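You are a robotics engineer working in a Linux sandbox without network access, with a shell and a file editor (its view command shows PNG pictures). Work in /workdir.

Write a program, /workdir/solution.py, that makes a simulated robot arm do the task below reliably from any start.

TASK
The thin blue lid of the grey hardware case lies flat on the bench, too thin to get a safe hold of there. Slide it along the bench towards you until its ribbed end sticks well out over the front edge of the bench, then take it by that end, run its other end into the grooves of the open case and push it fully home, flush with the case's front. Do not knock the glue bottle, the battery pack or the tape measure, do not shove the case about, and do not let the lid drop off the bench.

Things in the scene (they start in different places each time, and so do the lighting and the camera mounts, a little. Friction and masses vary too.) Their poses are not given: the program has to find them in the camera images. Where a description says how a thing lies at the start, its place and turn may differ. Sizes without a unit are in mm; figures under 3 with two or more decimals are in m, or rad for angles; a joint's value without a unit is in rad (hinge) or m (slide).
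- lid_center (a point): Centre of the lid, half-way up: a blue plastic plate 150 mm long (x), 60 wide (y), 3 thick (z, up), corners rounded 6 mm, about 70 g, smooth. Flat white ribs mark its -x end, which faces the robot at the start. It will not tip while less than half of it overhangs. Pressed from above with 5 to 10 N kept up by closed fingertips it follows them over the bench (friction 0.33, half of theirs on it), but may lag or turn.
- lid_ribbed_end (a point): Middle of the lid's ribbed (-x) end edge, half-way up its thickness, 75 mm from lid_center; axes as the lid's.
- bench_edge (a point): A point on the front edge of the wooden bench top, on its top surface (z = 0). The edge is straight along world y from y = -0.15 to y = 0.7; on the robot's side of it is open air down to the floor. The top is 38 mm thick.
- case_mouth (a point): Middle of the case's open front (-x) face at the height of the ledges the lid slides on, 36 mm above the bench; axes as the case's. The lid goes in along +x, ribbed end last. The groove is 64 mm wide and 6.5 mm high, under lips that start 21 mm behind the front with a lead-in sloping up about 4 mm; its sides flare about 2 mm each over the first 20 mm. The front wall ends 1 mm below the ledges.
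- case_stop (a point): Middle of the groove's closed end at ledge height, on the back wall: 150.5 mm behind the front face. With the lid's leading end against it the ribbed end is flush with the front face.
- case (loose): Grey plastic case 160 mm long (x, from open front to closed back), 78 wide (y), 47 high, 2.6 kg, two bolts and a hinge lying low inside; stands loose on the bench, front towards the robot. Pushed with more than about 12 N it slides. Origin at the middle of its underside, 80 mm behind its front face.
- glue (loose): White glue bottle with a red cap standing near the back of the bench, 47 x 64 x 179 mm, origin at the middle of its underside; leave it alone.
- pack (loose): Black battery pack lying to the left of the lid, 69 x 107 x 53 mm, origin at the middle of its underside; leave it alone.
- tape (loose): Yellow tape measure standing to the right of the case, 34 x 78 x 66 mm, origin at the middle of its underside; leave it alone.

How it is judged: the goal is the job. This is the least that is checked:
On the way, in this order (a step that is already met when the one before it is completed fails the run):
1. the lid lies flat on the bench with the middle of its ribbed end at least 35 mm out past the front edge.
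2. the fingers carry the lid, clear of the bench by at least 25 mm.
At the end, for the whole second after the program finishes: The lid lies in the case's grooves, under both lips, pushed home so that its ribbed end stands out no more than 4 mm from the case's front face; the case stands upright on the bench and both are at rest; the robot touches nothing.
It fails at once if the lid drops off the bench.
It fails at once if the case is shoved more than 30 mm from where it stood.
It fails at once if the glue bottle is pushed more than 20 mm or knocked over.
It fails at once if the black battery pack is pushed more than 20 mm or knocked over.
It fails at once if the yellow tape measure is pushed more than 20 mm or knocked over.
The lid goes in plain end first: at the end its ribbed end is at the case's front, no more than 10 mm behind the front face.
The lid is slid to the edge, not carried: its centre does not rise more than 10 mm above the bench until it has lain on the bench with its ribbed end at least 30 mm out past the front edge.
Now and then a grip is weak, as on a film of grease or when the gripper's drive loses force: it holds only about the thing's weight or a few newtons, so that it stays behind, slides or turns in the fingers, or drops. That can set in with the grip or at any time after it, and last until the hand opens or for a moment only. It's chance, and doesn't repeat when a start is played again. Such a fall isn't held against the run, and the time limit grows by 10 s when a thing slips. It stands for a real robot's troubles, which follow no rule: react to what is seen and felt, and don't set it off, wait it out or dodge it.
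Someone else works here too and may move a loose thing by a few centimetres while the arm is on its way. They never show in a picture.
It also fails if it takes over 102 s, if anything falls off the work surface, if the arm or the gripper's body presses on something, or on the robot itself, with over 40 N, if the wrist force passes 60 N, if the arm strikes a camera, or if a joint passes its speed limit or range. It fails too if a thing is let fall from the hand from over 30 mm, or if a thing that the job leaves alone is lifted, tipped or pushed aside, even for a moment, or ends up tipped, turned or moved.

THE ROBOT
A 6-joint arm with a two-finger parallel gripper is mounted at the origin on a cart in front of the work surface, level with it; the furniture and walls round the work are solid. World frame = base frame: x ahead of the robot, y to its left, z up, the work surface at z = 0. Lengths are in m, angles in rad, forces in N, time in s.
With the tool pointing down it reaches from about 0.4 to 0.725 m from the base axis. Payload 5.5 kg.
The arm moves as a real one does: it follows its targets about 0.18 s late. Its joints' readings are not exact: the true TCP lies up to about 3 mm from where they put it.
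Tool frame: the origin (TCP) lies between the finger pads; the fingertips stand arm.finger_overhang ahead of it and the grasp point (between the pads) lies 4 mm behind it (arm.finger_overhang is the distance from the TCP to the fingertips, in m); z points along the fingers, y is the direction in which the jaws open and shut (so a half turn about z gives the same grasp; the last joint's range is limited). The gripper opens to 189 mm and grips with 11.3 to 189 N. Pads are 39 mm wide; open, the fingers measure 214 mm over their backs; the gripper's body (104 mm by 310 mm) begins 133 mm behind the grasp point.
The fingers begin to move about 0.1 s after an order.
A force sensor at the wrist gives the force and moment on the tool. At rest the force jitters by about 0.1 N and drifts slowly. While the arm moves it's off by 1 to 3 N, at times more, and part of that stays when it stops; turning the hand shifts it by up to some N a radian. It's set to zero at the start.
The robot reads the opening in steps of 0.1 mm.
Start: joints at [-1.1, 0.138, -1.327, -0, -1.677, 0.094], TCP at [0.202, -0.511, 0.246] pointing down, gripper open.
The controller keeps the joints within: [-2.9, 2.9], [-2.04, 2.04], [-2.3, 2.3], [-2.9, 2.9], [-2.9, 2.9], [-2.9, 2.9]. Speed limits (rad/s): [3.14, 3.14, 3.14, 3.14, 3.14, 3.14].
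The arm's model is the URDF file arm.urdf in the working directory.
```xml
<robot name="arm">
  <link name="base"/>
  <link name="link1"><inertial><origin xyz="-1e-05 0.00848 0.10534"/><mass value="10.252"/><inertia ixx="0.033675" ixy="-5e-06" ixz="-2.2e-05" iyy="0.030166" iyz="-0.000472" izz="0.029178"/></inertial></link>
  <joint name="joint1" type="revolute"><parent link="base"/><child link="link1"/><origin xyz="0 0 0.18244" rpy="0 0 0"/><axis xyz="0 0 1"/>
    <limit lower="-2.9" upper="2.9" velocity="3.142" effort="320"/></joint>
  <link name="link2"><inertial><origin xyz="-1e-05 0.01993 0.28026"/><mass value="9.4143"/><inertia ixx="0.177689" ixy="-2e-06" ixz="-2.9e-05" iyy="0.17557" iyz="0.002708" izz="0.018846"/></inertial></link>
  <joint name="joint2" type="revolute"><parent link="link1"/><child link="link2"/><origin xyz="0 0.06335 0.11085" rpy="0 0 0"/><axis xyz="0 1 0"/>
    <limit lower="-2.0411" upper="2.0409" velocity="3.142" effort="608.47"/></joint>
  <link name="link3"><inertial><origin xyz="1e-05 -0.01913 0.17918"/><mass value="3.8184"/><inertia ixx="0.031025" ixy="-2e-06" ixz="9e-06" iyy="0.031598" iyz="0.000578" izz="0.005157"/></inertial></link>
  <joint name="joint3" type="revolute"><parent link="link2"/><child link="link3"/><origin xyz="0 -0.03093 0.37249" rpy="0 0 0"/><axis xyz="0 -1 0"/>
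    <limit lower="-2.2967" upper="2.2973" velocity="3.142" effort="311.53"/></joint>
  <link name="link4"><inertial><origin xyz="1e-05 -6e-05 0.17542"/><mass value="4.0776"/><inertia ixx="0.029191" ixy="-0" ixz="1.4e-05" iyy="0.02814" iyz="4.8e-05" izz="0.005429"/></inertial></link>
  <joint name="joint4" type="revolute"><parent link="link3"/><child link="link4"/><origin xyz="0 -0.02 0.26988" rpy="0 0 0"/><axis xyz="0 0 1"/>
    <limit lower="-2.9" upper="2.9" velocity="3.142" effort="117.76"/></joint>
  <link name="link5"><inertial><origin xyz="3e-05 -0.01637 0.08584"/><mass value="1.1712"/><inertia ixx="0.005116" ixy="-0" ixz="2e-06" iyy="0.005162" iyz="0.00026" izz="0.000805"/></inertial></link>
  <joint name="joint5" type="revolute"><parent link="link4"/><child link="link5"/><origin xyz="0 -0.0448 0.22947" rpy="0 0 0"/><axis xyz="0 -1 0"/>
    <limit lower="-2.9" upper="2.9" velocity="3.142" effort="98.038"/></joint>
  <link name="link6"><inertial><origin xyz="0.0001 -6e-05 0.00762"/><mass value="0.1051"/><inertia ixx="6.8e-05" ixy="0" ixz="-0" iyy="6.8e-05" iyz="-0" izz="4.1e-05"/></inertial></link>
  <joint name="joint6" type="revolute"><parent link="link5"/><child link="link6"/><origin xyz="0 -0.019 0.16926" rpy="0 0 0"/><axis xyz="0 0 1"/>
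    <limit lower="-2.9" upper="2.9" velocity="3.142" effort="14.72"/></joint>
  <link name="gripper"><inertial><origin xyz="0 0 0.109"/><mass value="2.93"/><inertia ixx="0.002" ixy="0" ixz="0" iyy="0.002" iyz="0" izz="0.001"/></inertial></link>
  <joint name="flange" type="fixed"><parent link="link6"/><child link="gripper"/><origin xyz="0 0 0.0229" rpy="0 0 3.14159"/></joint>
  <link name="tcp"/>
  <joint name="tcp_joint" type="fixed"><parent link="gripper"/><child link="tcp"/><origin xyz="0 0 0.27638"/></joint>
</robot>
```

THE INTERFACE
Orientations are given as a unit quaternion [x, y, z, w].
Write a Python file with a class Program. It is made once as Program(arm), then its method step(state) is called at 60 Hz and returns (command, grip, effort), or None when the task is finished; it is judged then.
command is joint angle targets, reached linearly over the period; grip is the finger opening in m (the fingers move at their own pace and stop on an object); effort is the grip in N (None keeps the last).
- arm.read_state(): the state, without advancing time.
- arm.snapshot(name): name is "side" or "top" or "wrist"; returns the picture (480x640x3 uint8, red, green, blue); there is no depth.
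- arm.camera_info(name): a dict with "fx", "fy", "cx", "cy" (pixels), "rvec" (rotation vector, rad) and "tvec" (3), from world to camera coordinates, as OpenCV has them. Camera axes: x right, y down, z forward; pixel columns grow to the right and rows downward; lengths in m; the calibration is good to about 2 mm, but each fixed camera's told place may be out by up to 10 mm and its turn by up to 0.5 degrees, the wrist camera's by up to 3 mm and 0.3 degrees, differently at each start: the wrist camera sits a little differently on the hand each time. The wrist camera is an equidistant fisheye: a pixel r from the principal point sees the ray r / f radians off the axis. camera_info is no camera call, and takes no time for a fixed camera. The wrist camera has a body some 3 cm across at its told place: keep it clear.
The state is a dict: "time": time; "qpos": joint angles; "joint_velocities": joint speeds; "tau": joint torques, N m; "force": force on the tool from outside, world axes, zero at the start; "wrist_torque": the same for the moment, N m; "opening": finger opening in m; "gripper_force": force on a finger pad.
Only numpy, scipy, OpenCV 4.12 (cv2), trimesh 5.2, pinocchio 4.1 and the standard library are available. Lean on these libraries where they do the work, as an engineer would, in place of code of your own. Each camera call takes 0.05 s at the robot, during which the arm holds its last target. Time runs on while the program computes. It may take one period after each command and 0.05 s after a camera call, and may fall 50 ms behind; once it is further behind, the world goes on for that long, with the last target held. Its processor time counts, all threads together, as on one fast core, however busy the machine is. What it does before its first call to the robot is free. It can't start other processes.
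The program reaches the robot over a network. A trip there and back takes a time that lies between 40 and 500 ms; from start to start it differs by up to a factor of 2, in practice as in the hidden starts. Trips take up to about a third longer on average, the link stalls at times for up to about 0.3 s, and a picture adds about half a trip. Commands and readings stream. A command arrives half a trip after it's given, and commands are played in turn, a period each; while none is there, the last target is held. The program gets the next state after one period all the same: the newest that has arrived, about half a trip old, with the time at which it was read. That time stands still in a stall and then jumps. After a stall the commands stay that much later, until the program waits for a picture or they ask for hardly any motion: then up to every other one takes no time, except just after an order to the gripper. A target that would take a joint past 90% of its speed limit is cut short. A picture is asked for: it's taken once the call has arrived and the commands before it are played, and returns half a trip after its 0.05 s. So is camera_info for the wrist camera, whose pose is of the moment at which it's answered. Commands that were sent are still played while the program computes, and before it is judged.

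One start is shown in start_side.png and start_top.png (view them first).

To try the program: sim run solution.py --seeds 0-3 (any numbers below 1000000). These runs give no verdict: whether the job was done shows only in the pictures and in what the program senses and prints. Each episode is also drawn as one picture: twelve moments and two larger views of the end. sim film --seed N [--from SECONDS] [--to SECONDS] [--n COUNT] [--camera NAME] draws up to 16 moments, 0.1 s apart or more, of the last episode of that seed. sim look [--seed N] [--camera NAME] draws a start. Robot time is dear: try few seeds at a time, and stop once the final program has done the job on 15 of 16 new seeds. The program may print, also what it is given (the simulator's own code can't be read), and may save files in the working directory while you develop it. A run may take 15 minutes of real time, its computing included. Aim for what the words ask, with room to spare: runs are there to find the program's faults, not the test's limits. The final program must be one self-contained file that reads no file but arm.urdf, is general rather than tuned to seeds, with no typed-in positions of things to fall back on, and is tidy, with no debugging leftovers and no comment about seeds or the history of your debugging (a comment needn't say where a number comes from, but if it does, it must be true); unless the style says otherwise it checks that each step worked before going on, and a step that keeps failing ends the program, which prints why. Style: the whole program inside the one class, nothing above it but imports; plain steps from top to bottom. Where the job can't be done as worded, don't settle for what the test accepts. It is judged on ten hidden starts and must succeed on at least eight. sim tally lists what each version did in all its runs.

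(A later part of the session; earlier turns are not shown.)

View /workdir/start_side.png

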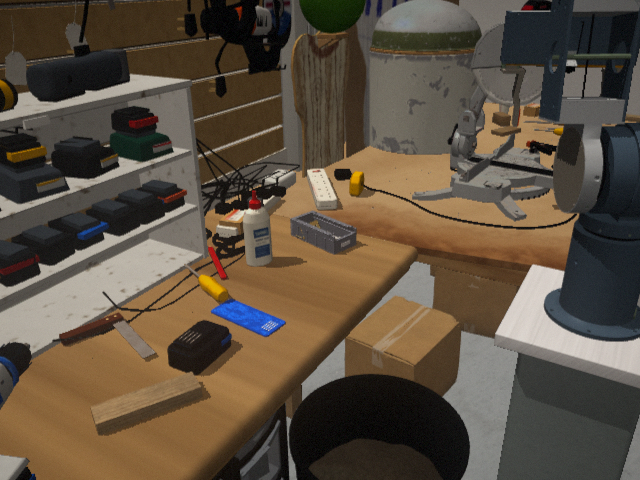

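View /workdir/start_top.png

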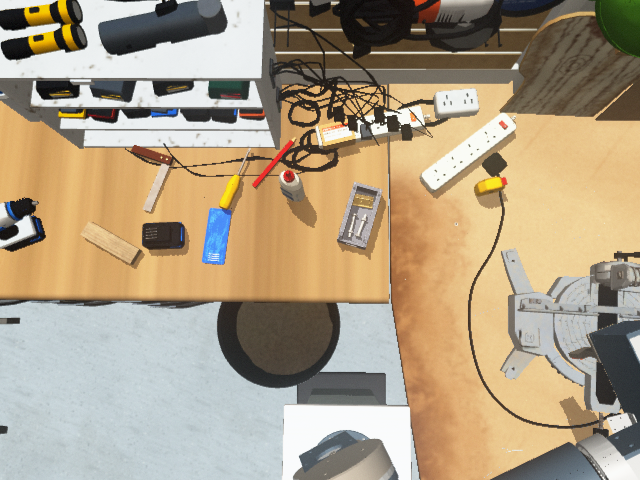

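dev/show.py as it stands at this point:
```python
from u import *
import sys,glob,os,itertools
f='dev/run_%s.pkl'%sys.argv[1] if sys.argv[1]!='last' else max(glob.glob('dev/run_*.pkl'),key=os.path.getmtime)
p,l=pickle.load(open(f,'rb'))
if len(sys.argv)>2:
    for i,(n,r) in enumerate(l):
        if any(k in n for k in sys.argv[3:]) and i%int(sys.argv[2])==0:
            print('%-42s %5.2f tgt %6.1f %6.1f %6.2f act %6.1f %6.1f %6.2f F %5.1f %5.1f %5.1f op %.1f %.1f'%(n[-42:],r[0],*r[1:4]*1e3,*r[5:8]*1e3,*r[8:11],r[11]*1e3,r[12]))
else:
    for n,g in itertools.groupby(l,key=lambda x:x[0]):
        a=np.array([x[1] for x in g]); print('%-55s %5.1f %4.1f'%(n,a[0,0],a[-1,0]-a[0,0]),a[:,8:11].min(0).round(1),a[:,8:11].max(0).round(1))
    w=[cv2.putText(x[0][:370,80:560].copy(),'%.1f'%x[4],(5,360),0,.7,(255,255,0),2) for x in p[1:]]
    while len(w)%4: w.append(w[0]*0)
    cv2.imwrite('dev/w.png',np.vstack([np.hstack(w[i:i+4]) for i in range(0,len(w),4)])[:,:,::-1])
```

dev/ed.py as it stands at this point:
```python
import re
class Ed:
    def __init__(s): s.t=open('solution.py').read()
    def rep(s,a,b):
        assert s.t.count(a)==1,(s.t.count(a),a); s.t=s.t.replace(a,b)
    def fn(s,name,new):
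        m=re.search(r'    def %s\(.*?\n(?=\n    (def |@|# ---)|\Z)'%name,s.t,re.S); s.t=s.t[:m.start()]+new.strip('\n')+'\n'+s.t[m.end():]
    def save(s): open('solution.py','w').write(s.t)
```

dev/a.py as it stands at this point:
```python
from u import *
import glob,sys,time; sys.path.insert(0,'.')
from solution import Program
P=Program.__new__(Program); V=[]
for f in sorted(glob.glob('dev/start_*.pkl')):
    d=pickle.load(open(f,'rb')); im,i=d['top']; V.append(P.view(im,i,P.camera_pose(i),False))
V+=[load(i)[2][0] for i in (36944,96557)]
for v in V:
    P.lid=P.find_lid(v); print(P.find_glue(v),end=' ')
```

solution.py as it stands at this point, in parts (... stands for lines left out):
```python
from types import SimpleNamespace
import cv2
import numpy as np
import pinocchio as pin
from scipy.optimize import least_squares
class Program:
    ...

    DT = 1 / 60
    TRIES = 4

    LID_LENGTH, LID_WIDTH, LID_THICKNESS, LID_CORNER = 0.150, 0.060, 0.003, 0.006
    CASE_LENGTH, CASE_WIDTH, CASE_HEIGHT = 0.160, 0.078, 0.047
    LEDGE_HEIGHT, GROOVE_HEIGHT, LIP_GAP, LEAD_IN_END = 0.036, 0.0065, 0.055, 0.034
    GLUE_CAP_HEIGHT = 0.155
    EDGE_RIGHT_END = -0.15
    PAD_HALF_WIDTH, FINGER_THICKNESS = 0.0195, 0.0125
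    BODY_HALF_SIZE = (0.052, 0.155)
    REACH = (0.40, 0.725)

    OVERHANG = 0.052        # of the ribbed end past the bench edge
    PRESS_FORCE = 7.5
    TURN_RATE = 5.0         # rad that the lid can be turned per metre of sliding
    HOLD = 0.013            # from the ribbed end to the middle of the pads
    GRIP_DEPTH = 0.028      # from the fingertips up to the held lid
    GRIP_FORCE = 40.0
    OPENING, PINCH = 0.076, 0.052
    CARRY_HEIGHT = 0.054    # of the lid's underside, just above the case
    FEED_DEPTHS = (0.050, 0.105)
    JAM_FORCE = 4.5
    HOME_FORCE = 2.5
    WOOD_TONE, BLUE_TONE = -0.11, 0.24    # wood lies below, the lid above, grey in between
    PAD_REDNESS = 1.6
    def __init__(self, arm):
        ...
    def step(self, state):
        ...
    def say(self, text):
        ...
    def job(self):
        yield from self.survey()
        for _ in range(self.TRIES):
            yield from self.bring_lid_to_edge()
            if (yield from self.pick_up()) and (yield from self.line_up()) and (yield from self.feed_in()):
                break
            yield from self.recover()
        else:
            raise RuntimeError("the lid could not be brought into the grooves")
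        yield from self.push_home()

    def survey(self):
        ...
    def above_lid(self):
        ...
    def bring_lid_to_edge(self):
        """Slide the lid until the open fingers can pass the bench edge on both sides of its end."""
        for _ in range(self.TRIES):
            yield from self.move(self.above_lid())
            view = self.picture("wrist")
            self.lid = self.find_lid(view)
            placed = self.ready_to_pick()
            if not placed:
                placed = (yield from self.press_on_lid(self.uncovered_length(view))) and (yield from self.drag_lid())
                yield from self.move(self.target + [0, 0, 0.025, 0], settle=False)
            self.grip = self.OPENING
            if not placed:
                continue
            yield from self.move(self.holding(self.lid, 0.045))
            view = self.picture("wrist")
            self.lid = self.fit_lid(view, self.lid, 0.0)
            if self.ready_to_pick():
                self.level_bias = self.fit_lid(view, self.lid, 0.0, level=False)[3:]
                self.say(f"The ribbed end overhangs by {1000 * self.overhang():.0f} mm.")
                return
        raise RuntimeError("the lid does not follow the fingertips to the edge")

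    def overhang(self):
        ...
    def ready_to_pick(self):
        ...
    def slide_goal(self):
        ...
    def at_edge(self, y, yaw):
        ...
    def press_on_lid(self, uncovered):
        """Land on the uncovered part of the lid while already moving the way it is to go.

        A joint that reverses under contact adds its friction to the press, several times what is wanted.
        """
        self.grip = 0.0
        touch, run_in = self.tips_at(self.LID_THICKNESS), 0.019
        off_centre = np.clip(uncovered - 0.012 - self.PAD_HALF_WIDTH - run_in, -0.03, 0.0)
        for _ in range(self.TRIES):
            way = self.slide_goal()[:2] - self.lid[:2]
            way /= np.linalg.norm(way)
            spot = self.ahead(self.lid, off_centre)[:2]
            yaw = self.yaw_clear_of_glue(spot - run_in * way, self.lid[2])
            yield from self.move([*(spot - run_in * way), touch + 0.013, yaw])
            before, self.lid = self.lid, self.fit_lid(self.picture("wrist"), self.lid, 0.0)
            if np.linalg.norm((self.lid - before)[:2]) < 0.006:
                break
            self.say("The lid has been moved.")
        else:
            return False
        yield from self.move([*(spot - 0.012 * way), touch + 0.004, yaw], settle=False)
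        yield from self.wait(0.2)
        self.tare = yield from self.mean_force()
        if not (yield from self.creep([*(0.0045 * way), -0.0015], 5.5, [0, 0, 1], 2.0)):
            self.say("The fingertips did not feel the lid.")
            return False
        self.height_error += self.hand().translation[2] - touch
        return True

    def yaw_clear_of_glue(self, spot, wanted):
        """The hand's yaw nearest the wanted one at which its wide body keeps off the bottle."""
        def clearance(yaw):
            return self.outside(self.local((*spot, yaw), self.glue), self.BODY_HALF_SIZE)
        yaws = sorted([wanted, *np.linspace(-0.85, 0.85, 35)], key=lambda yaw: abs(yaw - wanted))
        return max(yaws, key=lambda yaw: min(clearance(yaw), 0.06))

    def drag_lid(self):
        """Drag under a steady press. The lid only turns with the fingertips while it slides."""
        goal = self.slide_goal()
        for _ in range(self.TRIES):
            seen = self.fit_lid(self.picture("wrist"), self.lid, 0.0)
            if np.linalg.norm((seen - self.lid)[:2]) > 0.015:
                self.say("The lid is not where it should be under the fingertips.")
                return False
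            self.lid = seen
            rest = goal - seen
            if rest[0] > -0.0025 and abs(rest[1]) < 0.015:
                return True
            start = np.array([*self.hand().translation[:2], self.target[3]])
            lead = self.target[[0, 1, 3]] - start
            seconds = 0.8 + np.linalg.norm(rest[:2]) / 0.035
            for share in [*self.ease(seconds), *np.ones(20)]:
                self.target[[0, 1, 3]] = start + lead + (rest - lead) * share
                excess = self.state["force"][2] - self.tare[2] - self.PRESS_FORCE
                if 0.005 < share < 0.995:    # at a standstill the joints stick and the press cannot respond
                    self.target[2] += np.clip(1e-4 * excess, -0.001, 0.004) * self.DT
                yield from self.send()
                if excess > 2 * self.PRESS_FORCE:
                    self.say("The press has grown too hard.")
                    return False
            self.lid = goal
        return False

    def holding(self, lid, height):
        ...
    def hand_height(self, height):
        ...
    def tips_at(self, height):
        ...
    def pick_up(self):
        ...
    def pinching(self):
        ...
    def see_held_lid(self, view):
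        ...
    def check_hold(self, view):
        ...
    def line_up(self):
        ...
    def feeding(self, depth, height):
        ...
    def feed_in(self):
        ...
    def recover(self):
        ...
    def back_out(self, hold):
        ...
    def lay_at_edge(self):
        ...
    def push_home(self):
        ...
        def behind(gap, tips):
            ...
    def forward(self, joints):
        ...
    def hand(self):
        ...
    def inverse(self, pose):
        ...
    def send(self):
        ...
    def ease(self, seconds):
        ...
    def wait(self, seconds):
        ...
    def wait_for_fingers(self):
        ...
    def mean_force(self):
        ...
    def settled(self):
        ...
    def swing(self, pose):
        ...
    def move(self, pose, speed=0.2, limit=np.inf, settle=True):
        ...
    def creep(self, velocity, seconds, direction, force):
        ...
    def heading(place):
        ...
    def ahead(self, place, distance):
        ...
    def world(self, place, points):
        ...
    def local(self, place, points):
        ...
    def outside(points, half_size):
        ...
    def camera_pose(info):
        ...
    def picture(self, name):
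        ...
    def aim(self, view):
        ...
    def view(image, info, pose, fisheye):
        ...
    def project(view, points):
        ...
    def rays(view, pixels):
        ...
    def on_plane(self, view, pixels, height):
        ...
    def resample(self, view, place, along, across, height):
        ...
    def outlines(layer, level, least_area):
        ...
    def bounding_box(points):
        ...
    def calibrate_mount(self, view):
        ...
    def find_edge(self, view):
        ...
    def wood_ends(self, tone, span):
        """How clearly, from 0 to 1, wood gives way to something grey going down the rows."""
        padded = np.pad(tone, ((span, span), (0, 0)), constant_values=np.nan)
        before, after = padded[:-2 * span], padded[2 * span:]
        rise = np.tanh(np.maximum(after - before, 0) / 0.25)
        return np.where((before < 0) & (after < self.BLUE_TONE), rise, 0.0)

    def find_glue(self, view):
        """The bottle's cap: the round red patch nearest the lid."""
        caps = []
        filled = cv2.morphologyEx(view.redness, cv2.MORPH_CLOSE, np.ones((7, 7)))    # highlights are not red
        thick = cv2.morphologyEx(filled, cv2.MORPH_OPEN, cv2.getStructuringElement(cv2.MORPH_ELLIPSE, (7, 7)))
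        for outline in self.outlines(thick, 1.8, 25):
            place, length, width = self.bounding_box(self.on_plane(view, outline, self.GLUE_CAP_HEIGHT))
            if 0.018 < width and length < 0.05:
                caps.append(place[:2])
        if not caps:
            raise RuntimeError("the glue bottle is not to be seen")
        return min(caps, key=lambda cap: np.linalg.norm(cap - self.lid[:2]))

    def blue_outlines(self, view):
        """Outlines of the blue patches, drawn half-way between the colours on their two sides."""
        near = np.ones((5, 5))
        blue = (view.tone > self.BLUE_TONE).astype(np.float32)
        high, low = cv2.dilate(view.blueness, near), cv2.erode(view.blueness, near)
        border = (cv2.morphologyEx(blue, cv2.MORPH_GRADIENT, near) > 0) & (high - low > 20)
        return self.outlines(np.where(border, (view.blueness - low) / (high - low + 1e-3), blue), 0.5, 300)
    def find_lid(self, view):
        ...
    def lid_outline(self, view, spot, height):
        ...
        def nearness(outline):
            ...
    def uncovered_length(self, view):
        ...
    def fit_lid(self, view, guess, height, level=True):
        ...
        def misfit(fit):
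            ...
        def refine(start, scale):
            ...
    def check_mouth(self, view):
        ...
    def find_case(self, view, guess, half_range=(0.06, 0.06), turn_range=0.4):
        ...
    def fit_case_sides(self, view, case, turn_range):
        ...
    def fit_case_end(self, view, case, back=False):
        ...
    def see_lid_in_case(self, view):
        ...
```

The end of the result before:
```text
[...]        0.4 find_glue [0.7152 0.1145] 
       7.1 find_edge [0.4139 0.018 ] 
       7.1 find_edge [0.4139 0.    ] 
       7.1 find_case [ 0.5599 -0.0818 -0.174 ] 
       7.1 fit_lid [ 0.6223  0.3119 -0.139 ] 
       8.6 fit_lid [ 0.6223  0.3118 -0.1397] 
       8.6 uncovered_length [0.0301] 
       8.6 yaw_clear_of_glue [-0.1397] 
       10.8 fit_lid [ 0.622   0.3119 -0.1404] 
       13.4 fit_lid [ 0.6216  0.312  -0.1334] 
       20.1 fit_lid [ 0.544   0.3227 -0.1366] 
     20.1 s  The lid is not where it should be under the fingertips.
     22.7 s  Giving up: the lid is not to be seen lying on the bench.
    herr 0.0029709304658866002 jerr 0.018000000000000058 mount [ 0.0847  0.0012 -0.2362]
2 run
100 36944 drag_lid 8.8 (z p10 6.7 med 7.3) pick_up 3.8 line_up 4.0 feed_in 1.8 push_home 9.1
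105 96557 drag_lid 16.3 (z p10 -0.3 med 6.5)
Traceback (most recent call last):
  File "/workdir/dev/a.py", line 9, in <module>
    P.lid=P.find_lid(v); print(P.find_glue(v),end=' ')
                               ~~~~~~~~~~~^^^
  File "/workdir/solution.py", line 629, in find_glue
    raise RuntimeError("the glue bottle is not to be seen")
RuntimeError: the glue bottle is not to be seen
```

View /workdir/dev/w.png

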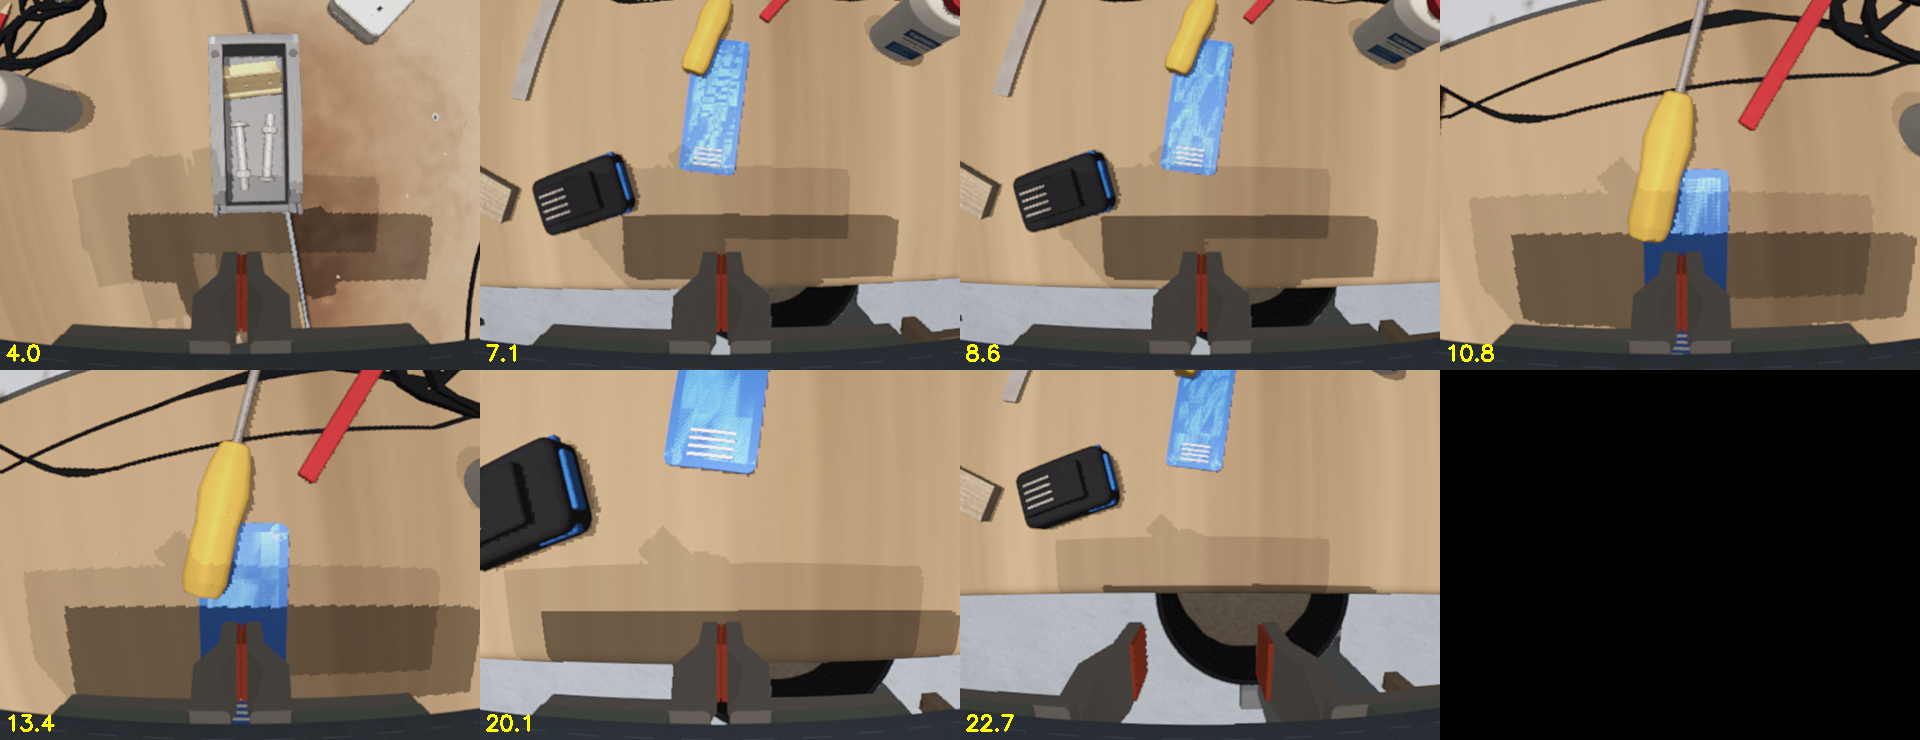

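```bash
cd /workdir; python3 dev/show.py 96557 15 creep drag | cut -c42- | head -26
cat > dev/e11.py <<'E'
from ed import Ed
e=Ed()
e.fn('find_glue','''
    def find_glue(self, view):
        """The bottle's cap: the best match for a red disc of its size, within the hand's reach."""
        radius = self.GLUE_CAP_RADIUS * view.focal[0] / (view.pose.translation[2] - self.GLUE_CAP_HEIGHT)
        distance = np.hypot(*np.mgrid[-15:16, -15:16]) / radius
        disc, ring = distance < 1, (distance > 1.3) & (distance < 2)
        match = cv2.filter2D((view.redness > 1.9).astype(np.float32), -1, disc / disc.sum() - ring / ring.sum())
        rows, columns = np.nonzero(match > 0.45)
        places = self.on_plane(view, np.column_stack([columns, rows]), self.GLUE_CAP_HEIGHT)
        near = np.linalg.norm(places, axis=1) < self.REACH[1] + self.BODY_HALF_SIZE[1]
        near &= places[:, 1] > self.EDGE_RIGHT_END
        if not near.any():
            raise RuntimeError("the glue bottle is not to be seen")
        return places[near][match[rows, columns][near].argmax()]
''')
e.rep("GLUE_CAP_HEIGHT = 0.155","GLUE_CAP_HEIGHT, GLUE_CAP_RADIUS = 0.155, 0.012")
e.rep('''        for _ in range(self.TRIES):
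            yield from self.move(self.above_lid())
''','''        viewpoint = self.above_lid()
        for press in self.PRESS_FORCES:
            yield from self.move(viewpoint)
            viewpoint = [self.edge + 0.045, self.lid[1], 0.2, 0.0]    # a retry must see the whole way to the edge
''')
e.rep("self.drag_lid()","self.drag_lid(press)"); e.rep("def drag_lid(self):","def drag_lid(self, press):")
e.rep("self.tare[2] - self.PRESS_FORCE","self.tare[2] - press")
e.rep("excess > 2 * self.PRESS_FORCE","excess > 12.0")
e.rep("    PRESS_FORCE = 7.5\n","    PRESS_FORCES = (7.5, 15.0, 24.0)    # harder at each try, for a lid that stays behind\n")
e.rep("np.clip(1e-4 * excess, -0.001, 0.004)","np.clip(1e-4 * excess, -0.002, 0.004)")
e.rep('''        self.height_error += self.hand().translation[2] - touch
''','')
e.rep('''abs(rest[1]) < 0.015:
''','''abs(rest[1]) < 0.015:
                self.height_error += self.hand().translation[2] - self.tips_at(self.LID_THICKNESS)
''')
e.save()
E
python3 dev/e11.py; python3 dev/a.py; echo;  sim run dev/wrap.py --seeds 105 > dev/o.txt; grep -v -e drawn -e printed -e fit_case -e see_ dev/o.txt; python3 dev/show.py 96557 20 drag | cut -c42- 
```

```text
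  11.72 tgt  613.2  314.7  14.70 act  615.2  314.4  15.75 F  -0.5  -0.0  -0.1 op 0.5 0.0
  12.03 tgt  612.1  314.7  14.32 act  613.9  314.7  14.97 F   0.3   0.5  -0.3 op 0.5 0.0
  12.27 tgt  610.9  314.7  13.95 act  613.0  314.7  14.66 F  -0.0  -0.1  -0.1 op 0.5 0.0
  12.47 tgt  609.8  314.7  13.57 act  612.1  314.7  14.34 F   0.1   0.1  -0.3 op 0.5 0.0
  12.79 tgt  608.7  314.7  13.20 act  610.9  314.8  14.03 F   1.6  -0.2   1.3 op 0.5 0.7
  13.47 tgt  607.8  314.7  12.92 act  609.6  314.7  13.88 F   7.8  -0.1   6.8 op 0.5 3.5
  13.72 tgt  606.6  314.7  12.92 act  609.4  314.7  13.87 F   8.1   0.5   6.5 op 0.5 3.6
  13.95 tgt  604.0  314.7  12.90 act  608.9  314.7  13.89 F   7.5   0.4   7.2 op 0.5 3.7
  14.19 tgt  599.8  314.7  12.89 act  607.0  314.8  13.92 F   8.5   0.1   7.3 op 0.5 3.8
  14.46 tgt  594.3  314.7  12.89 act  603.5  314.8  13.99 F   8.7   0.4   8.0 op 0.5 4.0
  14.72 tgt  587.4  314.7  12.90 act  598.7  314.9  14.10 F   8.8   0.2   8.3 op 0.5 4.4
  14.96 tgt  579.4  314.7  12.93 act  592.9  315.0  14.22 F   9.2   0.2   9.3 op 0.5 4.6
  15.20 tgt  570.3  314.7  12.97 act  585.9  315.1  14.37 F  10.6   0.5   9.8 op 0.5 4.9
  15.47 tgt  560.3  314.7  13.03 act  576.9  315.2  14.56 F  11.3   0.2   9.8 op 0.5 5.3
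  15.70 tgt  549.6  314.7  13.10 act  568.6  315.1  14.74 F  11.1   0.8  10.6 op 0.5 5.5
  15.97 tgt  538.3  314.7  13.19 act  557.5  315.1  14.83 F  10.7   1.1  10.8 op 0.5 5.6
  16.22 tgt  526.7  314.7  13.27 act  546.4  315.1  14.83 F   9.8   0.7  10.8 op 0.5 5.2
  16.42 tgt  514.9  314.7  13.32 act  537.1  315.1  14.82 F   9.8   1.0  10.0 op 0.5 5.0
  16.71 tgt  503.1  314.7  13.30 act  522.0  314.2  13.92 F  -1.1   1.0  -1.1 op 0.5 0.0
  16.97 tgt  491.5  314.7  13.11 act  509.1  313.9  13.25 F  -0.1   0.2   0.9 op 0.5 0.0
  17.22 tgt  480.4  314.7  12.92 act  497.6  314.1  13.29 F   0.7  -0.0  -0.3 op 0.5 0.0
  17.43 tgt  469.8  314.7  12.72 act  487.8  314.1  13.17 F  -0.2   0.3   0.1 op 0.5 0.0
  17.71 tgt  460.1  314.7  12.53 act  475.5  314.5  12.87 F  -0.1   0.0   0.4 op 0.5 0.0
  17.96 tgt  451.2  314.6  12.34 act  465.2  314.6  12.66 F  -0.3   0.2   0.1 op 0.5 0.0
  18.18 tgt  443.5  314.6  12.14 act  457.4  314.6  12.49 F  -0.4  -0.0  -0.0 op 0.5 0.0
  18.47 tgt  437.0  314.6  11.95 act  448.0  314.6  12.28 F   0.2  -0.1   0.6 op 0.5 0.0
[0.73  0.081] [0.748 0.148] [0.733 0.108] [0.716 0.102] [0.762 0.096] [0.694 0.081] [0.709 0.106] [0.726 0.103] [0.723 0.158] [0.731 0.068] [0.744 0.063] [0.715 0.132] [0.682 0.155] [0.724 0.089] [0.745 0.057] [0.715 0.115] 
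seed 105: ran (50.11 s, 0.91 s of it while the program computed)
  peaks (forces smoothed over 0.04 s; joint_speed as a share of its limit): {'wrist_N': 29.17, 'joint_speed': 0.3}; upsets: ['lid was moved 29 mm at 5.9 s']
    id 96557
       0.4 fit_lid [ 0.6099  0.3058 -0.1454] 
       0.4 find_case [ 0.5681 -0.0684 -0.182 ] 
       0.4 find_glue [0.7148 0.115 ] 
       7.1 find_edge [0.4139 0.018 ] 
       7.1 find_edge [0.4139 0.    ] 
       7.1 find_case [ 0.5599 -0.0818 -0.174 ] 
       7.1 fit_lid [ 0.6222  0.3118 -0.1392] 
       8.5 fit_lid [ 0.6222  0.3125 -0.1344] 
       8.5 uncovered_length [0.0302] 
       8.5 yaw_clear_of_glue [-0.1344] 
       10.7 fit_lid [ 0.622   0.3119 -0.1402] 
       13.3 fit_lid [ 0.6218  0.312  -0.1411] 
       20.0 fit_lid [ 0.5453  0.3226 -0.1353] 
     20.0 s  The lid is not where it should be under the fingertips.
       22.9 fit_lid [ 0.6224  0.3117 -0.139 ] 
       22.9 uncovered_length [0.0303] 
       22.9 yaw_clear_of_glue [-0.139] 
       25.4 fit_lid [ 0.6221  0.3119 -0.1411] 
       27.7 fit_lid [ 0.6217  0.312  -0.1409] 
       34.4 fit_lid [ 0.5447  0.3228 -0.136 ] 
     34.4 s  The lid is not where it should be under the fingertips.
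       36.9 fit_lid [ 0.6225  0.3116 -0.1387] 
       36.9 uncovered_length [-0.0199] 
       36.9 yaw_clear_of_glue [-0.1387] 
       39.2 fit_lid [ 0.622   0.3119 -0.1409] 
       41.4 fit_lid [ 0.6217  0.312  -0.1413] 
       48.1 fit_lid [ 0.6226  0.3121 -0.1379] 
     48.1 s  The lid is not where it should be under the fingertips.
     48.5 s  Giving up: the lid does not follow the fingertips to the edge.
    herr 0.0 jerr 0.018000000000000058 mount [ 0.0847  0.0013 -0.2362]
1 run
  13.59 tgt  607.1  315.2  12.95 act  609.5  315.2  13.85 F   7.8   0.1   6.6 op 0.5 3.5
  13.91 tgt  603.6  315.2  12.93 act  608.7  315.2  13.86 F   7.2   0.4   7.1 op 0.5 3.6
  14.23 tgt  597.5  315.2  12.92 act  605.7  315.3  13.93 F   7.9   0.4   7.6 op 0.5 3.9
  14.59 tgt  589.1  315.2  12.92 act  599.8  315.4  14.07 F   8.2   0.1   8.1 op 0.5 4.2
  14.93 tgt  578.4  315.2  12.96 act  591.8  315.5  14.23 F   9.4   0.3   9.4 op 0.5 4.6
  15.24 tgt  566.0  315.2  13.02 act  582.2  315.7  14.43 F  10.9   0.4  10.0 op 0.5 5.0
  15.57 tgt  552.1  315.2  13.12 act  570.4  315.8  14.67 F  12.0   0.4  10.7 op 0.5 5.6
  15.93 tgt  537.1  315.2  13.23 act  556.2  315.7  14.81 F  10.8   0.6  10.5 op 0.5 5.5
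  16.26 tgt  521.5  315.2  13.32 act  541.2  315.6  14.81 F   9.1   0.6   9.8 op 0.5 5.1
  16.58 tgt  505.7  315.2  13.37 act  525.6  315.4  14.60 F   6.5   1.7   5.5 op 0.5 2.7
  16.92 tgt  490.3  315.2  13.11 act  508.2  314.5  13.29 F   0.1  -0.3   0.3 op 0.5 0.0
  17.26 tgt  475.7  315.2  12.86 act  492.6  314.6  13.25 F   0.3  -0.3  -0.3 op 0.5 0.0
  17.57 tgt  462.2  315.2  12.60 act  478.6  314.7  13.03 F   0.6  -1.1   0.3 op 0.5 0.0
  17.93 tgt  450.3  315.2  12.36 act  463.8  315.2  12.66 F   0.7  -0.0  -0.8 op 0.5 0.0
  18.26 tgt  440.4  315.2  12.10 act  452.2  315.2  12.41 F  -0.4  -0.6   0.1 op 0.5 0.0
  18.58 tgt  432.8  315.2  11.85 act  442.3  315.2  12.16 F  -0.1  -0.5  -0.0 op 0.5 0.0
  18.91 tgt  427.6  315.2  11.61 act  434.4  315.2  11.92 F  -0.6   0.3   0.3 op 0.5 0.0
  19.23 tgt  425.0  315.2  11.45 act  428.9  315.2  11.68 F  -0.3  -0.4  -0.1 op 0.5 0.0
  19.59 tgt  424.8  315.2  11.45 act  425.4  315.2  11.46 F  -0.4  -0.3   0.1 op 0.5 0.0
  27.94 tgt  608.3  314.5  13.25 act  610.2  314.7  13.88 F   5.9  -0.5   5.5 op 0.5 2.9
  28.27 tgt  604.7  314.5  12.95 act  609.3  314.8  13.89 F   5.9  -0.8   6.1 op 0.5 3.1
  28.61 tgt  598.6  314.5  12.69 act  606.9  315.0  13.93 F   8.1  -0.0   7.1 op 0.5 3.6
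  28.92 tgt  590.1  314.5  12.46 act  603.9  315.1  13.97 F   8.5  -0.2   8.5 op 0.5 4.4
  29.27 tgt  579.4  314.5  12.30 act  596.7  315.4  14.09 F  10.9  -0.2  10.6 op 0.5 5.3
  29.61 tgt  566.8  314.6  12.19 act  587.5  315.7  14.24 F  13.1   1.0  12.1 op 0.5 6.2
  29.94 tgt  552.8  314.6  12.13 act  576.4  316.0  14.46 F  14.8   1.4  13.5 op 0.5 7.1
  30.26 tgt  537.7  314.6  12.13 act  564.1  315.9  14.66 F  14.3   0.1  15.2 op 0.5 8.1
  30.61 tgt  522.1  314.6  12.16 act  548.8  316.0  14.62 F  14.7   0.5  15.4 op 0.5 7.7
  30.94 tgt  506.2  314.6  12.18 act  533.2  316.0  14.54 F  13.6   1.6  13.7 op 0.5 7.3
  31.27 tgt  490.7  314.6  11.95 act  513.8  313.8  11.95 F  -0.1  -0.5  -0.1 op 0.5 0.0
  31.59 tgt  476.0  314.6  11.46 act  498.9  314.2  12.16 F   0.4   0.7  -0.1 op 0.5 0.0
  31.93 tgt  462.6  314.6  10.96 act  483.9  314.2  11.80 F  -0.6   0.3   0.5 op 0.5 0.0
  32.27 tgt  450.7  314.6  10.48 act  469.4  314.3  11.29 F   0.1   0.1   0.4 op 0.5 0.0
  32.58 tgt  440.8  314.6  10.00 act  457.0  314.6  10.77 F  -0.6   0.1   0.5 op 0.5 0.0
  32.92 tgt  433.2  314.6   9.52 act  445.8  314.6  10.27 F  -0.2  -0.3   0.8 op 0.5 0.0
  33.25 tgt  428.1  314.6   9.03 act  437.2  314.6   9.78 F  -0.1  -0.5  -0.0 op 0.5 0.0
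  33.60 tgt  425.7  314.6   8.77 act  430.5  314.6   9.28 F  -0.3  -0.3  -0.2 op 0.5 0.0
  33.93 tgt  425.5  314.6   8.77 act  426.7  314.6   8.83 F   0.2  -0.3  -0.3 op 0.5 0.0
  41.70 tgt  598.5  315.8  13.25 act  600.8  316.0  14.05 F   6.3  -0.5   5.6 op 0.5 3.1
  42.03 tgt  594.5  315.8  12.66 act  600.0  316.2  14.06 F   7.5  -0.3   6.1 op 0.5 3.5
  42.33 tgt  587.9  315.8  12.14 act  597.6  316.5  14.05 F   9.4  -0.6   9.6 op 0.5 4.8
  42.71 tgt  578.9  315.8  11.70 act  593.1  316.9  14.09 F  13.9  -0.3  12.0 op 0.5 6.0
  43.02 tgt  567.8  315.8  11.36 act  587.0  317.2  14.15 F  16.6   0.0  14.5 op 0.5 7.6
  43.34 tgt  554.9  315.8  11.10 act  578.0  317.6  14.28 F  15.7   0.8  17.6 op 0.5 9.1
  43.60 tgt  540.6  315.8  10.95 act  569.4  317.9  14.40 F  21.8  -0.5  19.5 op 0.5 10.1
  44.02 tgt  525.4  315.8  10.85 act  552.9  318.2  14.38 F  20.0   0.6  21.3 op 0.5 10.6
  44.38 tgt  509.7  315.9  10.76 act  536.9  318.4  14.25 F  19.2   0.5  21.2 op 0.5 10.6
  44.69 tgt  493.9  315.9  10.45 act  518.2  316.4  11.22 F  -0.9  -0.6  -0.8 op 0.5 0.0
  45.04 tgt  478.5  315.9   9.78 act  500.2  315.8  10.56 F  -0.1   0.4   0.3 op 0.5 0.0
  45.38 tgt  464.0  315.9   9.11 act  484.9  315.9  10.08 F   0.3  -0.3  -0.2 op 0.5 0.0
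  45.71 tgt  450.9  315.9   8.45 act  470.0  315.9   9.41 F  -0.3  -0.3   0.2 op 0.5 0.0
  46.03 tgt  439.4  315.9   7.78 act  456.6  315.9   8.76 F   0.3  -0.7  -0.3 op 0.5 0.0
  46.38 tgt  430.0  315.9   7.13 act  444.9  316.4   8.60 F   6.2  -1.1   6.2 op 0.5 3.0
  46.71 tgt  422.8  315.9   6.61 act  435.6  317.0   8.58 F  10.8  -1.3  11.0 op 0.5 5.3
  47.02 tgt  418.3  315.9   6.24 act  428.9  317.5   8.57 F  14.8  -1.8  14.1 op 0.5 7.1
  47.37 tgt  416.4  315.9   6.13 act  423.4  317.9   8.56 F  16.3  -1.8  17.9 op 0.5 8.4
  47.70 tgt  416.3  315.9   6.13 act  420.7  318.2   8.55 F  17.2  -2.2  19.3 op 0.5 9.7
```

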